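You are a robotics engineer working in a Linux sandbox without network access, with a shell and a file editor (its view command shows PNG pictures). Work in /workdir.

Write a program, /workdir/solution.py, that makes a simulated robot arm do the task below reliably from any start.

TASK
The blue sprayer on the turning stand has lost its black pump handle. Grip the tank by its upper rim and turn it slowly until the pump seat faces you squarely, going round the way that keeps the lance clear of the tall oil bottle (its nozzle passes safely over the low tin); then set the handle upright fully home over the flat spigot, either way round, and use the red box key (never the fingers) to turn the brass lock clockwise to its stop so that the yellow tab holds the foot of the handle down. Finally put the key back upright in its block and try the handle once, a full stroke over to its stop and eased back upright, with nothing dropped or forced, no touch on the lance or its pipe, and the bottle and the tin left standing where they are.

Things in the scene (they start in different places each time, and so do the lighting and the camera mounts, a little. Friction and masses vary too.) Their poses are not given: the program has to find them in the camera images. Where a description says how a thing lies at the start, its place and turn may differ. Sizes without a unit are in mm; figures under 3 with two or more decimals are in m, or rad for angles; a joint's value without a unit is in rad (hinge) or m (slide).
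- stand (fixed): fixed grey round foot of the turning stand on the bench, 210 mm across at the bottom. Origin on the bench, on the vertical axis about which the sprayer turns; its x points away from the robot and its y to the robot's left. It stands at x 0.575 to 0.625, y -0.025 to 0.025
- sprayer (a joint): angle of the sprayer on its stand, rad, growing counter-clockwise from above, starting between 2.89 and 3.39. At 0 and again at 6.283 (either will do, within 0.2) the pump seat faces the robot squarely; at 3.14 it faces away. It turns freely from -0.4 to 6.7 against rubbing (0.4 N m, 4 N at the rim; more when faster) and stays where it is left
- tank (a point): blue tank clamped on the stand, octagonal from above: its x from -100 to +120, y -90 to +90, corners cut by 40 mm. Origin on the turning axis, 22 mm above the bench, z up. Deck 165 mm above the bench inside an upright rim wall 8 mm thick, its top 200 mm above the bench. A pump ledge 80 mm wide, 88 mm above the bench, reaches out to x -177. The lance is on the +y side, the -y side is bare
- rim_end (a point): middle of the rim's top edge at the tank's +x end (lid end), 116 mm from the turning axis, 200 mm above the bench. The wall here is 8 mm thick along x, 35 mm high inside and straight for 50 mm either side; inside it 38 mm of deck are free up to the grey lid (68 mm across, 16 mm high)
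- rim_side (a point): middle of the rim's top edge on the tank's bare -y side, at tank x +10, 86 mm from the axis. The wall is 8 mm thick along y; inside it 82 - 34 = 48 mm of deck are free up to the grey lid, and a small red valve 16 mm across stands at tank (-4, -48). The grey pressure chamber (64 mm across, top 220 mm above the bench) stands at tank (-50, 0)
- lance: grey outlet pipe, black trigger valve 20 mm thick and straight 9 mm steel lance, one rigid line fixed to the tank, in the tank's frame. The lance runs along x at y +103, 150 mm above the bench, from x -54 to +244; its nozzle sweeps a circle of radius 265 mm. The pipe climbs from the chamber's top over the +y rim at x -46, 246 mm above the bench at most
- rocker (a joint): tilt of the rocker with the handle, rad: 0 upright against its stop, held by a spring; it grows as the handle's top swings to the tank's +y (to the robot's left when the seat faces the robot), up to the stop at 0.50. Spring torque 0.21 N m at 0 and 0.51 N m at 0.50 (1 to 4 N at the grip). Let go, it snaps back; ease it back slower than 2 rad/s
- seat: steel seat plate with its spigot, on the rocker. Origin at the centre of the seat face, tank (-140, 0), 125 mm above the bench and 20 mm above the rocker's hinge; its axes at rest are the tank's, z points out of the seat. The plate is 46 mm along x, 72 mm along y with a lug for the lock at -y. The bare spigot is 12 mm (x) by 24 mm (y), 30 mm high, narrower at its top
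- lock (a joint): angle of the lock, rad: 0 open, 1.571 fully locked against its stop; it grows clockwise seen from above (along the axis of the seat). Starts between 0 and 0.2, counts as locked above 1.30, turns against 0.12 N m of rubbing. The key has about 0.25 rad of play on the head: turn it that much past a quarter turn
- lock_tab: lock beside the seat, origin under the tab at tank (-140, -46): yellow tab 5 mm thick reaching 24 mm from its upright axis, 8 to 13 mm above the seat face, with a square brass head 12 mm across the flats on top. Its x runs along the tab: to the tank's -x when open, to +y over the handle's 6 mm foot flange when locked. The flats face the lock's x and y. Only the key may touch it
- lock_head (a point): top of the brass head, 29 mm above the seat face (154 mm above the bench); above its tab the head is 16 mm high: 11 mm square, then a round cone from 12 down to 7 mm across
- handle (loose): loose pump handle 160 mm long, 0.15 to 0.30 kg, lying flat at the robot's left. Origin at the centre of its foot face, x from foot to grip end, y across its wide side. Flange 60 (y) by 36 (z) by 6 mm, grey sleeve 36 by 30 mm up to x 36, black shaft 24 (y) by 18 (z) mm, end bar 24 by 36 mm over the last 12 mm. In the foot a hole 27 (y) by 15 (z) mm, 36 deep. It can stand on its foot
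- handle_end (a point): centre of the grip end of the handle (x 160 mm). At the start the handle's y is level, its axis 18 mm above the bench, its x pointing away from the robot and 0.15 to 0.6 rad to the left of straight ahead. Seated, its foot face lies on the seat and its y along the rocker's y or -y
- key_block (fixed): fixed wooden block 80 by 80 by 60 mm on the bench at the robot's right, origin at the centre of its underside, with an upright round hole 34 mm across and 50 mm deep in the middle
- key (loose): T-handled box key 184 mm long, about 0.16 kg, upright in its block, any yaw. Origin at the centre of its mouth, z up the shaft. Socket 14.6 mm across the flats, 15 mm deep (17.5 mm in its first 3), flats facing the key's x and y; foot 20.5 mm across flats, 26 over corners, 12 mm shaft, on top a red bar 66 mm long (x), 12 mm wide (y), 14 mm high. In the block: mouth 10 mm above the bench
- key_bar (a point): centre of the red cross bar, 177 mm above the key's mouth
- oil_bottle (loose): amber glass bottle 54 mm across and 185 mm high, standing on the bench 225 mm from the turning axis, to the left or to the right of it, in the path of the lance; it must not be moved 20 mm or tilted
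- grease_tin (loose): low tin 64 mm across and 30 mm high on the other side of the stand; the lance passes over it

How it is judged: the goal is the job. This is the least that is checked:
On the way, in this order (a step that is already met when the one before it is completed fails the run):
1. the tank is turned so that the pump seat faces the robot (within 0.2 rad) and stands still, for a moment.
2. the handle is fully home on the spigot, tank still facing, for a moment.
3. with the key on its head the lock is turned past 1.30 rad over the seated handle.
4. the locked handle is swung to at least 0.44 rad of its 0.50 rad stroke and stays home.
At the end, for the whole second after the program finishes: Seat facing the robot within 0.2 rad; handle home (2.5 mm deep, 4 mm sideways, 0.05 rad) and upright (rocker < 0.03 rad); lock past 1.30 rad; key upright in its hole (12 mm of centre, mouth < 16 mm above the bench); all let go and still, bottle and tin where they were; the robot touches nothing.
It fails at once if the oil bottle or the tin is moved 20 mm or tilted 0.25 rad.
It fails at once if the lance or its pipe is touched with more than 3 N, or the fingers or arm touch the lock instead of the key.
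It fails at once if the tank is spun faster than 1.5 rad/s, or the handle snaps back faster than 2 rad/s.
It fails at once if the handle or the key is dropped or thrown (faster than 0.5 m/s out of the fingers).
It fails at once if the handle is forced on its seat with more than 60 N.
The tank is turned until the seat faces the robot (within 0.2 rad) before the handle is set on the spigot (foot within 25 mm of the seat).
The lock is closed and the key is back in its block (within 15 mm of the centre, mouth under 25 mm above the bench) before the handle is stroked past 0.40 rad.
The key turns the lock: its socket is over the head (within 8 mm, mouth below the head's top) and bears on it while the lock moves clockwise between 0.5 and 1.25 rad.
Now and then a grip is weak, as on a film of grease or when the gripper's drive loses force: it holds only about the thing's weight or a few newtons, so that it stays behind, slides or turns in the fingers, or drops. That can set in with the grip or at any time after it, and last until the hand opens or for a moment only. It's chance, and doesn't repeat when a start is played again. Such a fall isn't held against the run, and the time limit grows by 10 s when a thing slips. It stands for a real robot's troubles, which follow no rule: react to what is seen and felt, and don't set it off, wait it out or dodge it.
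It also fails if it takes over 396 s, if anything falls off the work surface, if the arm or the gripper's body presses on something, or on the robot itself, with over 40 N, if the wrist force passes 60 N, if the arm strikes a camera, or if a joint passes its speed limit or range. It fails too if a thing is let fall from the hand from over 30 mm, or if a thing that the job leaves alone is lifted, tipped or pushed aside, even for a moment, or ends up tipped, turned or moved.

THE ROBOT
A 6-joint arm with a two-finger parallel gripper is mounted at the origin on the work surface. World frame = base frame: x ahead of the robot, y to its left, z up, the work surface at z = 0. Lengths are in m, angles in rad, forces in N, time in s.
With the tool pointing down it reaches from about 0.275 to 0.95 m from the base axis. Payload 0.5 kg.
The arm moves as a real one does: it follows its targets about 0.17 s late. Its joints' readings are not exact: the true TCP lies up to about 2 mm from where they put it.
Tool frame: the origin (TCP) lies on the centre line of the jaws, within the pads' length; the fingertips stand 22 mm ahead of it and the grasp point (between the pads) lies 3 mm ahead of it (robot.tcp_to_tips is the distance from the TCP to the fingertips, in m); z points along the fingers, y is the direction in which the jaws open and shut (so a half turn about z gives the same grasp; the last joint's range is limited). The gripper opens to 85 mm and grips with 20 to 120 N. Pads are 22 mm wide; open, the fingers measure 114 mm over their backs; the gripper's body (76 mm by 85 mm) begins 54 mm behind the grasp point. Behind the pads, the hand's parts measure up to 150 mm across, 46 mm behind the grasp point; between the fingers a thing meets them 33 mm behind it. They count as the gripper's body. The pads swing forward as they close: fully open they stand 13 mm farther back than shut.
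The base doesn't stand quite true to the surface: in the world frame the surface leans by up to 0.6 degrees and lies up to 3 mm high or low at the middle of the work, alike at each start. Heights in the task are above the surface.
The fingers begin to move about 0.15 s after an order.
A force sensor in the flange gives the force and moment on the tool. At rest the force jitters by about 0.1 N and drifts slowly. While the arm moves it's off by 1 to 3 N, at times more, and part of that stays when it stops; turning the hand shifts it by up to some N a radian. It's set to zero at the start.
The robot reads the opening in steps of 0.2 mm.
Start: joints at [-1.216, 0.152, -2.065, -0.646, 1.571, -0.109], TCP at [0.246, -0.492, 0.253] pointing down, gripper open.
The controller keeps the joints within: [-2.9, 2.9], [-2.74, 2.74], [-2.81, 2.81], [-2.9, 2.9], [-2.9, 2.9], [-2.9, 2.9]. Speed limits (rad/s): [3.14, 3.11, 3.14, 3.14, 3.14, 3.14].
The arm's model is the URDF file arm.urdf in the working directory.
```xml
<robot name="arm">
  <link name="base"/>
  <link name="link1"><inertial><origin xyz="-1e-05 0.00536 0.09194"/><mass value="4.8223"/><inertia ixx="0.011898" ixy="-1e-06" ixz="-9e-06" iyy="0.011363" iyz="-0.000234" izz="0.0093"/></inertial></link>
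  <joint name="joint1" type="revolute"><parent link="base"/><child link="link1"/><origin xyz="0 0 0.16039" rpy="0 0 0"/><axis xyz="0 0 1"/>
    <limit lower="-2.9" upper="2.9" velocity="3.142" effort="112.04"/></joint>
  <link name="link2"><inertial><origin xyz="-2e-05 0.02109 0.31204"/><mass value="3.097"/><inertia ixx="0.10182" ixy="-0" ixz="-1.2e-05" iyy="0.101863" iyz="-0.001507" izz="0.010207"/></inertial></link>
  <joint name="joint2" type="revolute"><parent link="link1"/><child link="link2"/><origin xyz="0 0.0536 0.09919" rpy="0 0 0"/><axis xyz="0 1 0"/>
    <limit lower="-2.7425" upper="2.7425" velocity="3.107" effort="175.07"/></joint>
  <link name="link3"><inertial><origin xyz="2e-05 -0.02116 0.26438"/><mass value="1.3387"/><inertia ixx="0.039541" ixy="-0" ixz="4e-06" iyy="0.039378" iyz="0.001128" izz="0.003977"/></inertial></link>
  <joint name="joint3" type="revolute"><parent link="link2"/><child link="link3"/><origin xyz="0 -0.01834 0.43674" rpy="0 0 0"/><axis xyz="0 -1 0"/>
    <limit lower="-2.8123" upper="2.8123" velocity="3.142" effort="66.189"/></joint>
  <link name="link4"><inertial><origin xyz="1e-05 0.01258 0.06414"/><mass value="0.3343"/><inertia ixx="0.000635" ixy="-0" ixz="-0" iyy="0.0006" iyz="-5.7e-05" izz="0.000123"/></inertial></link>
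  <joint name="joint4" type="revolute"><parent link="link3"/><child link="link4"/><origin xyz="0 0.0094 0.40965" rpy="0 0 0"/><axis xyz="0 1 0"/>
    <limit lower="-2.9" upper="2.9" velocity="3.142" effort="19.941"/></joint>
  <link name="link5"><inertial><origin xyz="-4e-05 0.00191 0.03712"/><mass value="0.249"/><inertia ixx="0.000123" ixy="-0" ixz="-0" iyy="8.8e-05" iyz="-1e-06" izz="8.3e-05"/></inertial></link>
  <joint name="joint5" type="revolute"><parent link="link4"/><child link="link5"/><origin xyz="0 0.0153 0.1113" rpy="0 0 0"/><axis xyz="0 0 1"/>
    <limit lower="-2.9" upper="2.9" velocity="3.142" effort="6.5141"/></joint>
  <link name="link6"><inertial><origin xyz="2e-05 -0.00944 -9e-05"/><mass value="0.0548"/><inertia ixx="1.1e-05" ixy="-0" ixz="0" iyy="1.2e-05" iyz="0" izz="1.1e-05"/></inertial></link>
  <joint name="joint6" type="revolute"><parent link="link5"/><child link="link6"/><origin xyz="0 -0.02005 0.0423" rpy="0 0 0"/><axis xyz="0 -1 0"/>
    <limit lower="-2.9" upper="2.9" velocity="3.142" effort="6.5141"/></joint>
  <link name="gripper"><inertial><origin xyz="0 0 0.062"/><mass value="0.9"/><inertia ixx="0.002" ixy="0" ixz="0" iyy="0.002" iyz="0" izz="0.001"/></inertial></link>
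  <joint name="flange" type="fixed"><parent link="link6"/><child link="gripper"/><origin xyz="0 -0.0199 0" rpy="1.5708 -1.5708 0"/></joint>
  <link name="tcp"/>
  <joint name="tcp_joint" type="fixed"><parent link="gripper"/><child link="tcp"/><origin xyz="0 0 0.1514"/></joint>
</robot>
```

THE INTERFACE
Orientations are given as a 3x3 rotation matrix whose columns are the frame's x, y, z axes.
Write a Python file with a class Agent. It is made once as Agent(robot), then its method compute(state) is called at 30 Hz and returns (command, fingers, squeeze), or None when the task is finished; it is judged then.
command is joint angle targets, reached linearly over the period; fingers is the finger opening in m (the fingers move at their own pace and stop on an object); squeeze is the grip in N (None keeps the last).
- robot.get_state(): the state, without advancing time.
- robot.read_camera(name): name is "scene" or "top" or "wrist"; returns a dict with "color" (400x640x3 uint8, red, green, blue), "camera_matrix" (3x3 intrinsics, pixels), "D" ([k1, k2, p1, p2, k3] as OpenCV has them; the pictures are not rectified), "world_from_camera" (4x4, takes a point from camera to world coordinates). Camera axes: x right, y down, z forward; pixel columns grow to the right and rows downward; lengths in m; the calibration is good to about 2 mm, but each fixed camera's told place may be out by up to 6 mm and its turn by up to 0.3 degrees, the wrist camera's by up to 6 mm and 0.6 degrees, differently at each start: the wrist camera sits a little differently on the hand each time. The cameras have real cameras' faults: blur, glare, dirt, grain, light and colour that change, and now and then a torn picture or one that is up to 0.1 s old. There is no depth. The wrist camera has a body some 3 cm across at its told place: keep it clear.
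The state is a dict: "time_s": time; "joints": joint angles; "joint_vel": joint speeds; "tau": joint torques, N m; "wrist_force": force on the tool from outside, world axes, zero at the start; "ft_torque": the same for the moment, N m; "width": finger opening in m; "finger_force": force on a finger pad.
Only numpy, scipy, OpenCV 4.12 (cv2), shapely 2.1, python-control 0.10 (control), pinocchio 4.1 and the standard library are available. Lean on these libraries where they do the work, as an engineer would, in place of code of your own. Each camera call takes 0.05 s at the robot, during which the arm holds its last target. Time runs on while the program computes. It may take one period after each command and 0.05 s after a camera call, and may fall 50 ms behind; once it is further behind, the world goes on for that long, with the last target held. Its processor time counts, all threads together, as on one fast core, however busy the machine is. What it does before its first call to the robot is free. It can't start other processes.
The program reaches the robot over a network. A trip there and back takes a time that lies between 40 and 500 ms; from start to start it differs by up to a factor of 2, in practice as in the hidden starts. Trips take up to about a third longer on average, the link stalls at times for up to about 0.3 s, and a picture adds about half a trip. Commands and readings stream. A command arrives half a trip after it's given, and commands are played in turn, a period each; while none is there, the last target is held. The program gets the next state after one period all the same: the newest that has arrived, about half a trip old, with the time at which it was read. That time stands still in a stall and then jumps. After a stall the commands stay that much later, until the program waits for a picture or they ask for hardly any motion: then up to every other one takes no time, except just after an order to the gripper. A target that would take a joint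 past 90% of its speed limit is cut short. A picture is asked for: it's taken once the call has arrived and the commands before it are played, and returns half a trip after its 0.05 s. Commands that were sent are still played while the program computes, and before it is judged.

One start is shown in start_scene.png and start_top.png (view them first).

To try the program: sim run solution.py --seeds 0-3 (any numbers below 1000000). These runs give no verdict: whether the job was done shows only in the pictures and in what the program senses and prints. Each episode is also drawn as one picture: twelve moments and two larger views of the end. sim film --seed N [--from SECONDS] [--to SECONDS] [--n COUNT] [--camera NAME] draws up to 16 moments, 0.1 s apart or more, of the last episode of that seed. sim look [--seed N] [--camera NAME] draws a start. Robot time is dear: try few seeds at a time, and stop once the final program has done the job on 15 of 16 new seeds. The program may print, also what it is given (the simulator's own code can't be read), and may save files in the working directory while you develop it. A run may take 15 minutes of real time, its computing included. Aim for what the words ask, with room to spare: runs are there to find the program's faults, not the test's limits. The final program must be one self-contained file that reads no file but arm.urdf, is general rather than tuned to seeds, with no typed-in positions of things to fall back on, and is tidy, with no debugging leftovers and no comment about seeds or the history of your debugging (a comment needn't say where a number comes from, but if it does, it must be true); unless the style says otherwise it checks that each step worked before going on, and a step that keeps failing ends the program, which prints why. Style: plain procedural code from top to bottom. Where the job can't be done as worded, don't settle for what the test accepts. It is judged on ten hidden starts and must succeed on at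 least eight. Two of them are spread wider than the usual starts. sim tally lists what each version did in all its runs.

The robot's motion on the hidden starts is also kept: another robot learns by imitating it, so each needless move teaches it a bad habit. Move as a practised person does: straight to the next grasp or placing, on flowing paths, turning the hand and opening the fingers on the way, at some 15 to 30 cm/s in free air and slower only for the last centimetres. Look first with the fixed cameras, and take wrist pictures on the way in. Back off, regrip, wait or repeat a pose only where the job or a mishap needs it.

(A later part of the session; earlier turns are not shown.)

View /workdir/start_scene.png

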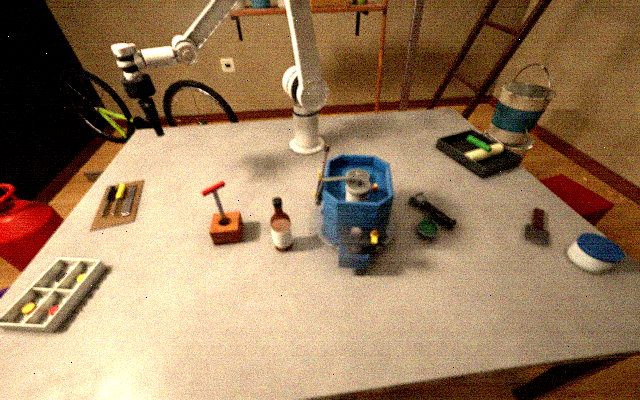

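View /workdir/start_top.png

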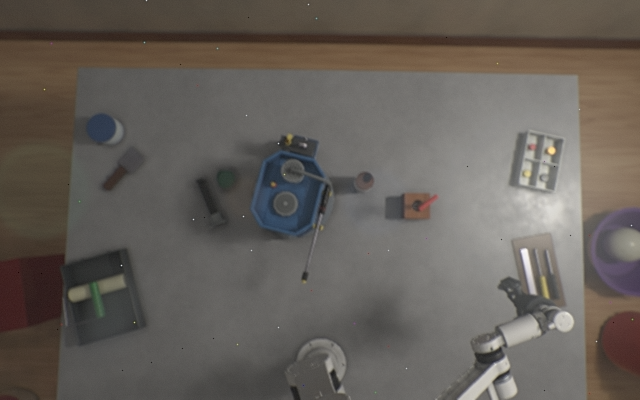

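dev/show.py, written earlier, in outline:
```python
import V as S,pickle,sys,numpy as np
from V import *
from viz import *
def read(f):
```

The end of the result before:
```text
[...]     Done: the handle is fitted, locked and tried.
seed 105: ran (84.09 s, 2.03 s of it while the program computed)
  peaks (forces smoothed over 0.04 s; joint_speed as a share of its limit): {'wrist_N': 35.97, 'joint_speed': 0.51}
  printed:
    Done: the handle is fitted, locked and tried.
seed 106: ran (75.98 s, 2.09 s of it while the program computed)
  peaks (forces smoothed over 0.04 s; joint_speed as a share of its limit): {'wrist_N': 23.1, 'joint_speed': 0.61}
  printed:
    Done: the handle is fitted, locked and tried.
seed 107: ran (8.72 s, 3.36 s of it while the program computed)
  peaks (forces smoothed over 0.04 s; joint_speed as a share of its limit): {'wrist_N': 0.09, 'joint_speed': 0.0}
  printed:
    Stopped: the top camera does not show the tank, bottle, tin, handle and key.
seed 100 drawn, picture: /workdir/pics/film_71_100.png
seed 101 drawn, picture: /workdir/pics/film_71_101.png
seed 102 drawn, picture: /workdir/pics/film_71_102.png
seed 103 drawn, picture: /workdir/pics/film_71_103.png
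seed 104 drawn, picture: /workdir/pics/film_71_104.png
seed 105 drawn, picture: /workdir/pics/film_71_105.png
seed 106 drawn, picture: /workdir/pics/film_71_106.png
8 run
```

```bash
cd /workdir; cat > dev/probe3.py <<'E'
import pickle, time, os
class Agent:
    def __init__(self, robot):
        d = dict(wrist=[robot.read_camera('wrist') for _ in range(2)], state=robot.get_state(), top=[robot.read_camera('top') for _ in range(2)])
        n = '/workdir/data/p3_%d_%d.pkl' % (time.time(), os.getpid()); pickle.dump(d, open(n, 'wb')); print(n)
    def compute(self, state): return None
E
sim run dev/probe3.py --seeds 107,200-238 > /tmp/p3.txt; python - <<'E'
import re,os
for s,n in re.findall(r'seed (\d+): ran.*?(/workdir/data/p3_\S+)',open('/tmp/p3.txt').read(),re.S): os.rename(n,'/workdir/data/q_%s.pkl'%s)
E
cd dev; cat > t36.py <<'E'
from show import *
import glob
from multiprocessing import Pool
np.set_printoptions(suppress=True,linewidth=220,precision=3)
def one(fn):
    d=pickle.load(open(fn,'rb')); out=[]; im=None
    for pic,w in zip(d['top'],d['wrist']):
        view=make_view(pic,BENCH_FROM_BASE@pic['world_from_camera'])
        tank,tq=find_tank(view); bottle,tin,con=find_bottle_and_tin(view,tank); block,bq=find_block(view,tank)
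        bar,red=find_red_bar(view,.187,distance_map(block)<.02)
        left = (GRID[..., 1] > 0.1) & (GRID[..., 1] < 0.55) & (distance_map(tank) > 0.2)
        shaft,dk=find_dark_bar(view,left,np.arange(-0.3,1.25,.13)); h,hq=fit(view,HANDLE,shaft@HANDLE_RESTS[0],(0.02,.008,0,.12,0,0),shaft,2)
        told=inv(hand_pose(d['state']['joints']))@BENCH_FROM_BASE@w['world_from_camera']
        _,wq=fit(make_view(w,told),finger_parts(d['state']['width']),np.eye(4),(0.008,)*3+(.01,)*3,about=told,spacing=3)
        out.append('%s %s q %.2f %.2f %.2f | con %.2f red %.2f dark %.2f | wrist %.2f | tank %s handle %s block %s bottle %s'%(fn[-7:-4],'ok ' if min(tq,bq,hq)>.45 and min(con,red,dk)>.08 else 'BAD',tq,bq,hq,con,red,dk,wq,coords(tank)[[0,1,3]],coords(h)[[0,1,3]],block[:2,3],bottle[:2,3]))
        if im is None:
            c=view.colour; im=(255*(c[:,:,::-1]/np.percentile(c,99.5)).clip(0,1)**.8).astype(np.uint8).copy()
            for parts,p in ((TANK_FROM_ABOVE,tank),(BLOCK,block),(HANDLE,h),(KEY[:1],bar@KEY_UNDER_BAR),([prism(circle(0,0,27),[0,185])],bottle),([prism(circle(0,0,32),[30])],tin)):
                for u in project(view,apply(p,outline(view,parts,p,4)[0])): cv2.circle(im,tuple(np.round(u*16).astype(int)),8,(0,255,0),-1,cv2.LINE_AA,4)
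            im=im[70:310,110:510].copy(); cv2.putText(im,fn[-7:-4],(5,18),0,.55,(0,255,255),2)
    return out,im
if __name__=='__main__':
    with Pool(4) as P_: R=P_.map(one,sorted(glob.glob('../data/q_*')))
    for o,_ in R: print(o[0]); print('   ',o[1][4:66])
    sheet([r[1] for r in R],'views.png',5)
E
OMP_NUM_THREADS=1 python t36.py
```

View /workdir/pics/views.png

```text
107 BAD q 0.90 0.91 0.70 | con 0.03 red 0.57 dark 0.25 | wrist 0.99 | tank [ 0.602 -0.035 -3.021] handle [0.427 0.282 0.139] block [ 0.451 -0.233] bottle [ 0.471 -0.221]
    BAD q 0.90 0.91 0.74 | con 0.03 red 0.58 dark 0.25 | wrist 1.0
200 ok  q 0.87 0.97 0.61 | con 0.34 red 0.48 dark 0.51 | wrist 0.99 | tank [0.54  0.117 2.985] handle [0.325 0.289 0.592] block [ 0.452 -0.461] bottle [ 0.582 -0.101]
    ok  q 0.87 0.92 0.60 | con 0.35 red 0.48 dark 0.51 | wrist 0.9
201 ok  q 0.87 0.89 0.72 | con 0.37 red 0.51 dark 0.45 | wrist 0.99 | tank [ 0.616 -0.109 -3.088] handle [ 0.438  0.247 -0.155] block [ 0.455 -0.384] bottle [ 0.666 -0.326]
    ok  q 0.88 0.91 0.66 | con 0.37 red 0.51 dark 0.45 | wrist 0.9
202 ok  q 0.90 0.98 0.78 | con 0.34 red 0.57 dark 0.52 | wrist 1.00 | tank [ 0.551  0.076 -3.042] handle [0.419 0.374 0.478] block [ 0.541 -0.337] bottle [ 0.6   -0.143]
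    ok  q 0.90 0.98 0.77 | con 0.29 red 0.55 dark 0.51 | wrist 0.9
203 ok  q 0.88 0.89 0.73 | con 0.35 red 0.51 dark 0.56 | wrist 0.99 | tank [0.559 0.108 3.009] handle [0.382 0.379 0.338] block [ 0.452 -0.424] bottle [ 0.609 -0.113]
    ok  q 0.88 0.90 0.72 | con 0.35 red 0.51 dark 0.56 | wrist 0.9
204 BAD q 0.89 0.89 0.39 | con 0.22 red 0.48 dark 0.21 | wrist 0.99 | tank [ 0.577 -0.1    3.009] handle [0.42  0.292 0.055] block [ 0.5   -0.511] bottle [ 0.627 -0.317]
    BAD q 0.88 0.90 0.37 | con 0.21 red 0.47 dark 0.22 | wrist 0.9
205 ok  q 0.90 0.89 0.64 | con 0.33 red 0.55 dark 0.36 | wrist 0.98 | tank [0.553 0.098 2.986] handle [ 0.304  0.352 -0.021] block [ 0.531 -0.248] bottle [ 0.603 -0.119]
    ok  q 0.89 0.90 0.62 | con 0.34 red 0.56 dark 0.36 | wrist 0.9
206 ok  q 0.91 0.87 0.68 | con 0.43 red 0.49 dark 0.23 | wrist 0.99 | tank [0.554 0.111 3.053] handle [0.353 0.255 0.278] block [ 0.383 -0.457] bottle [0.588 0.331]
    ok  q 0.90 0.88 0.71 | con 0.43 red 0.49 dark 0.23 | wrist 0.9
207 ok  q 0.93 0.87 0.69 | con 0.28 red 0.58 dark 0.32 | wrist 0.99 | tank [ 0.547 -0.049 -3.102] handle [0.345 0.391 0.201] block [ 0.37  -0.444] bottle [ 0.603 -0.266]
    ok  q 0.90 0.86 0.69 | con 0.28 red 0.58 dark 0.32 | wrist 0.9
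208 ok  q 0.86 0.89 0.80 | con 0.32 red 0.49 dark 0.27 | wrist 0.98 | tank [ 0.549 -0.059  3.141] handle [0.455 0.273 0.225] block [ 0.445 -0.456] bottle [ 0.585 -0.278]
    ok  q 0.85 0.88 0.81 | con 0.32 red 0.50 dark 0.27 | wrist 0.9
209 ok  q 0.79 0.99 0.88 | con 0.42 red 0.57 dark 0.67 | wrist 0.99 | tank [0.568 0.069 2.898] handle [0.414 0.369 0.094] block [ 0.473 -0.344] bottle [ 0.609 -0.149]
    ok  q 0.78 0.98 0.89 | con 0.42 red 0.57 dark 0.66 | wrist 0.9
210 BAD q 0.89 0.87 0.45 | con 0.37 red 0.55 dark 0.35 | wrist 0.99 | tank [ 0.525  0.114 -3.086] handle [0.326 0.257 0.174] block [ 0.397 -0.376] bottle [ 0.57  -0.107]
    ok  q 0.89 0.88 0.50 | con 0.37 red 0.55 dark 0.34 | wrist 0.9
211 ok  q 0.89 0.82 0.85 | con 0.10 red 0.39 dark 0.17 | wrist 0.99 | tank [ 0.55  -0.124 -3.064] handle [0.494 0.227 0.575] block [ 0.392 -0.342] bottle [0.603 0.094]
    ok  q 0.90 0.81 0.79 | con 0.11 red 0.37 dark 0.17 | wrist 0.9
212 ok  q 0.86 0.86 0.73 | con 0.46 red 0.52 dark 0.54 | wrist 0.99 | tank [ 0.597  0.    -3.022] handle [0.434 0.312 0.292] block [ 0.426 -0.367] bottle [0.633 0.22 ]
    ok  q 0.85 0.88 0.73 | con 0.47 red 0.52 dark 0.54 | wrist 0.9
213 ok  q 0.92 0.95 0.75 | con 0.32 red 0.41 dark 0.47 | wrist 0.99 | tank [0.577 0.084 3.095] handle [0.327 0.303 0.673] block [ 0.374 -0.354] bottle [ 0.609 -0.137]
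    ok  q 0.93 0.93 0.73 | con 0.33 red 0.41 dark 0.47 | wrist 1.0
214 ok  q 0.89 0.85 0.90 | con 0.45 red 0.52 dark 0.53 | wrist 1.00 | tank [ 0.552 -0.033 -2.932] handle [0.468 0.25  0.473] block [ 0.554 -0.363] bottle [0.603 0.184]
    ok  q 0.88 0.83 0.91 | con 0.45 red 0.52 dark 0.53 | wrist 1.0
215 ok  q 0.91 0.99 0.77 | con 0.41 red 0.51 dark 0.41 | wrist 0.99 | tank [ 0.597  0.031 -2.963] handle [0.361 0.442 0.354] block [ 0.555 -0.424] bottle [0.633 0.25 ]
    ok  q 0.91 0.98 0.75 | con 0.41 red 0.51 dark 0.40 | wrist 0.9
216 ok  q 0.86 0.94 0.75 | con 0.24 red 0.53 dark 0.39 | wrist 1.00 | tank [ 0.564 -0.083 -3.08 ] handle [0.451 0.314 0.144] block [ 0.363 -0.29 ] bottle [0.618 0.133]
    ok  q 0.84 0.94 0.76 | con 0.24 red 0.53 dark 0.38 | wrist 0.9
217 ok  q 0.90 0.99 0.83 | con 0.35 red 0.41 dark 0.47 | wrist 0.99 | tank [ 0.571 -0.081 -3.053] handle [0.376 0.389 0.658] block [ 0.377 -0.452] bottle [0.621 0.136]
    ok  q 0.89 0.99 0.83 | con 0.35 red 0.41 dark 0.47 | wrist 0.9
218 ok  q 0.89 0.89 0.77 | con 0.17 red 0.39 dark 0.33 | wrist 0.99 | tank [ 0.57  -0.035 -3.067] handle [0.371 0.362 0.809] block [ 0.488 -0.317] bottle [ 0.609 -0.254]
    ok  q 0.89 0.92 0.80 | con 0.16 red 0.40 dark 0.33 | wrist 1.0
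219 ok  q 0.89 0.87 0.83 | con 0.38 red 0.48 dark 0.39 | wrist 0.99 | tank [ 0.522 -0.1   -2.889] handle [0.345 0.374 0.091] block [ 0.379 -0.38 ] bottle [ 0.561 -0.32 ]
    ok  q 0.89 0.88 0.82 | con 0.37 red 0.48 dark 0.39 | wrist 0.9
220 ok  q 0.89 0.99 0.68 | con 0.50 red 0.50 dark 0.44 | wrist 0.99 | tank [ 0.595 -0.092 -2.923] handle [ 0.394  0.276 -0.086] block [ 0.514 -0.336] bottle [ 0.504 -0.299]
    ok  q 0.88 1.00 0.69 | con 0.50 red 0.50 dark 0.44 | wrist 0.9
221 ok  q 0.88 0.89 0.77 | con 0.33 red 0.53 dark 0.50 | wrist 0.99 | tank [ 0.548 -0.067 -3.058] handle [ 0.466  0.39  -0.241] block [ 0.328 -0.367] bottle [0.597 0.151]
    ok  q 0.89 0.89 0.76 | con 0.33 red 0.53 dark 0.50 | wrist 0.9
222 ok  q 0.91 0.98 0.63 | con 0.29 red 0.56 dark 0.45 | wrist 0.98 | tank [ 0.53   0.084 -2.953] handle [0.351 0.306 0.217] block [ 0.383 -0.363] bottle [ 0.573 -0.134]
    ok  q 0.92 0.97 0.69 | con 0.31 red 0.56 dark 0.46 | wrist 0.9
223 ok  q 0.89 0.91 0.66 | con 0.35 red 0.54 dark 0.40 | wrist 0.99 | tank [ 0.582 -0.104  3.057] handle [0.394 0.249 0.222] block [ 0.382 -0.304] bottle [ 0.414 -0.257]
    ok  q 0.92 0.86 0.66 | con 0.34 red 0.53 dark 0.39 | wrist 1.0
224 ok  q 0.92 0.90 0.72 | con 0.35 red 0.56 dark 0.60 | wrist 1.00 | tank [0.559 0.038 2.95 ] handle [0.42  0.325 0.65 ] block [ 0.555 -0.414] bottle [ 0.594 -0.182]
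    ok  q 0.91 0.88 0.72 | con 0.35 red 0.56 dark 0.61 | wrist 1.0
225 ok  q 0.93 0.88 0.81 | con 0.37 red 0.56 dark 0.52 | wrist 1.00 | tank [0.584 0.074 3.004] handle [0.398 0.371 0.931] block [ 0.454 -0.353] bottle [0.636 0.292]
    ok  q 0.92 0.87 0.85 | con 0.37 red 0.57 dark 0.53 | wrist 0.9
226 ok  q 0.90 0.87 0.83 | con 0.44 red 0.60 dark 0.36 | wrist 0.99 | tank [ 0.593 -0.012 -2.968] handle [0.322 0.386 0.678] block [ 0.493 -0.306] bottle [0.627 0.208]
    ok  q 0.90 0.86 0.82 | con 0.44 red 0.60 dark 0.36 | wrist 0.9
227 ok  q 0.82 0.98 0.66 | con 0.54 red 0.56 dark 0.43 | wrist 0.99 | tank [ 0.568 -0.047  3.07 ] handle [0.459 0.298 0.148] block [ 0.4  -0.24] bottle [ 0.414 -0.212]
    ok  q 0.83 0.98 0.67 | con 0.54 red 0.56 dark 0.43 | wrist 0.9
228 ok  q 0.88 0.76 0.76 | con 0.22 red 0.50 dark 0.29 | wrist 0.99 | tank [ 0.553 -0.017  3.026] handle [0.438 0.327 0.006] block [ 0.354 -0.261] bottle [0.594 0.202]
    ok  q 0.88 0.78 0.77 | con 0.22 red 0.50 dark 0.29 | wrist 0.9
229 ok  q 0.91 0.99 0.67 | con 0.31 red 0.58 dark 0.49 | wrist 0.99 | tank [ 0.538 -0.003  3.049] handle [0.462 0.294 0.182] block [ 0.449 -0.309] bottle [ 0.582 -0.221]
    ok  q 0.91 0.98 0.72 | con 0.30 red 0.59 dark 0.50 | wrist 0.9
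230 ok  q 0.81 0.87 0.84 | con 0.30 red 0.56 dark 0.58 | wrist 1.00 | tank [ 0.522 -0.116 -2.893] handle [ 0.487  0.311 -0.134] block [ 0.337 -0.327] bottle [0.57  0.103]
    ok  q 0.79 0.85 0.88 | con 0.30 red 0.56 dark 0.58 | wrist 1.0
231 ok  q 0.89 0.86 0.70 | con 0.30 red 0.51 dark 0.28 | wrist 0.99 | tank [ 0.571 -0.098  3.082] handle [0.423 0.338 0.432] block [ 0.431 -0.429] bottle [ 0.612 -0.317]
    ok  q 0.90 0.87 0.69 | con 0.30 red 0.54 dark 0.27 | wrist 0.9
232 ok  q 0.93 0.95 0.68 | con 0.30 red 0.57 dark 0.44 | wrist 0.99 | tank [0.567 0.084 3.021] handle [0.37  0.327 0.593] block [ 0.409 -0.358] bottle [ 0.6   -0.137]
    ok  q 0.92 0.89 0.64 | con 0.33 red 0.57 dark 0.40 | wrist 0.9
233 ok  q 0.90 0.95 0.83 | con 0.31 red 0.50 dark 0.54 | wrist 0.99 | tank [0.563 0.084 3.114] handle [0.437 0.319 0.433] block [ 0.404 -0.369] bottle [ 0.609 -0.134]
    ok  q 0.90 0.96 0.80 | con 0.31 red 0.49 dark 0.54 | wrist 0.9
234 ok  q 0.92 0.98 0.78 | con 0.38 red 0.56 dark 0.50 | wrist 0.98 | tank [0.549 0.079 3.04 ] handle [0.333 0.372 0.723] block [ 0.493 -0.253] bottle [ 0.591 -0.14 ]
    ok  q 0.92 0.97 0.75 | con 0.38 red 0.56 dark 0.50 | wrist 0.9
235 ok  q 0.89 0.97 0.72 | con 0.36 red 0.51 dark 0.34 | wrist 0.99 | tank [0.528 0.074 2.933] handle [0.427 0.368 0.447] block [ 0.429 -0.374] bottle [0.573 0.292]
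    ok  q 0.89 0.97 0.72 | con 0.36 red 0.51 dark 0.35 | wrist 0.9
236 ok  q 0.91 0.93 0.72 | con 0.33 red 0.55 dark 0.39 | wrist 0.99 | tank [ 0.549 -0.063 -3.03 ] handle [0.298 0.366 0.18 ] block [ 0.402 -0.434] bottle [0.591 0.157]
    ok  q 0.89 0.94 0.73 | con 0.33 red 0.55 dark 0.39 | wrist 0.9
237 ok  q 0.87 0.97 0.87 | con 0.33 red 0.58 dark 0.34 | wrist 0.99 | tank [ 0.559  0.009 -3.007] handle [0.403 0.303 0.742] block [ 0.415 -0.476] bottle [ 0.603 -0.209]
    ok  q 0.87 0.96 0.86 | con 0.34 red 0.58 dark 0.34 | wrist 0.9
238 ok  q 0.92 0.95 0.75 | con 0.15 red 0.42 dark 0.22 | wrist 0.99 | tank [ 0.56  -0.072 -3.091] handle [0.315 0.357 0.542] block [ 0.404 -0.351] bottle [ 0.6   -0.293]
    ok  q 0.92 0.95 0.75 | con 0.15 red 0.42 dark 0.21 | wrist 1.0
```

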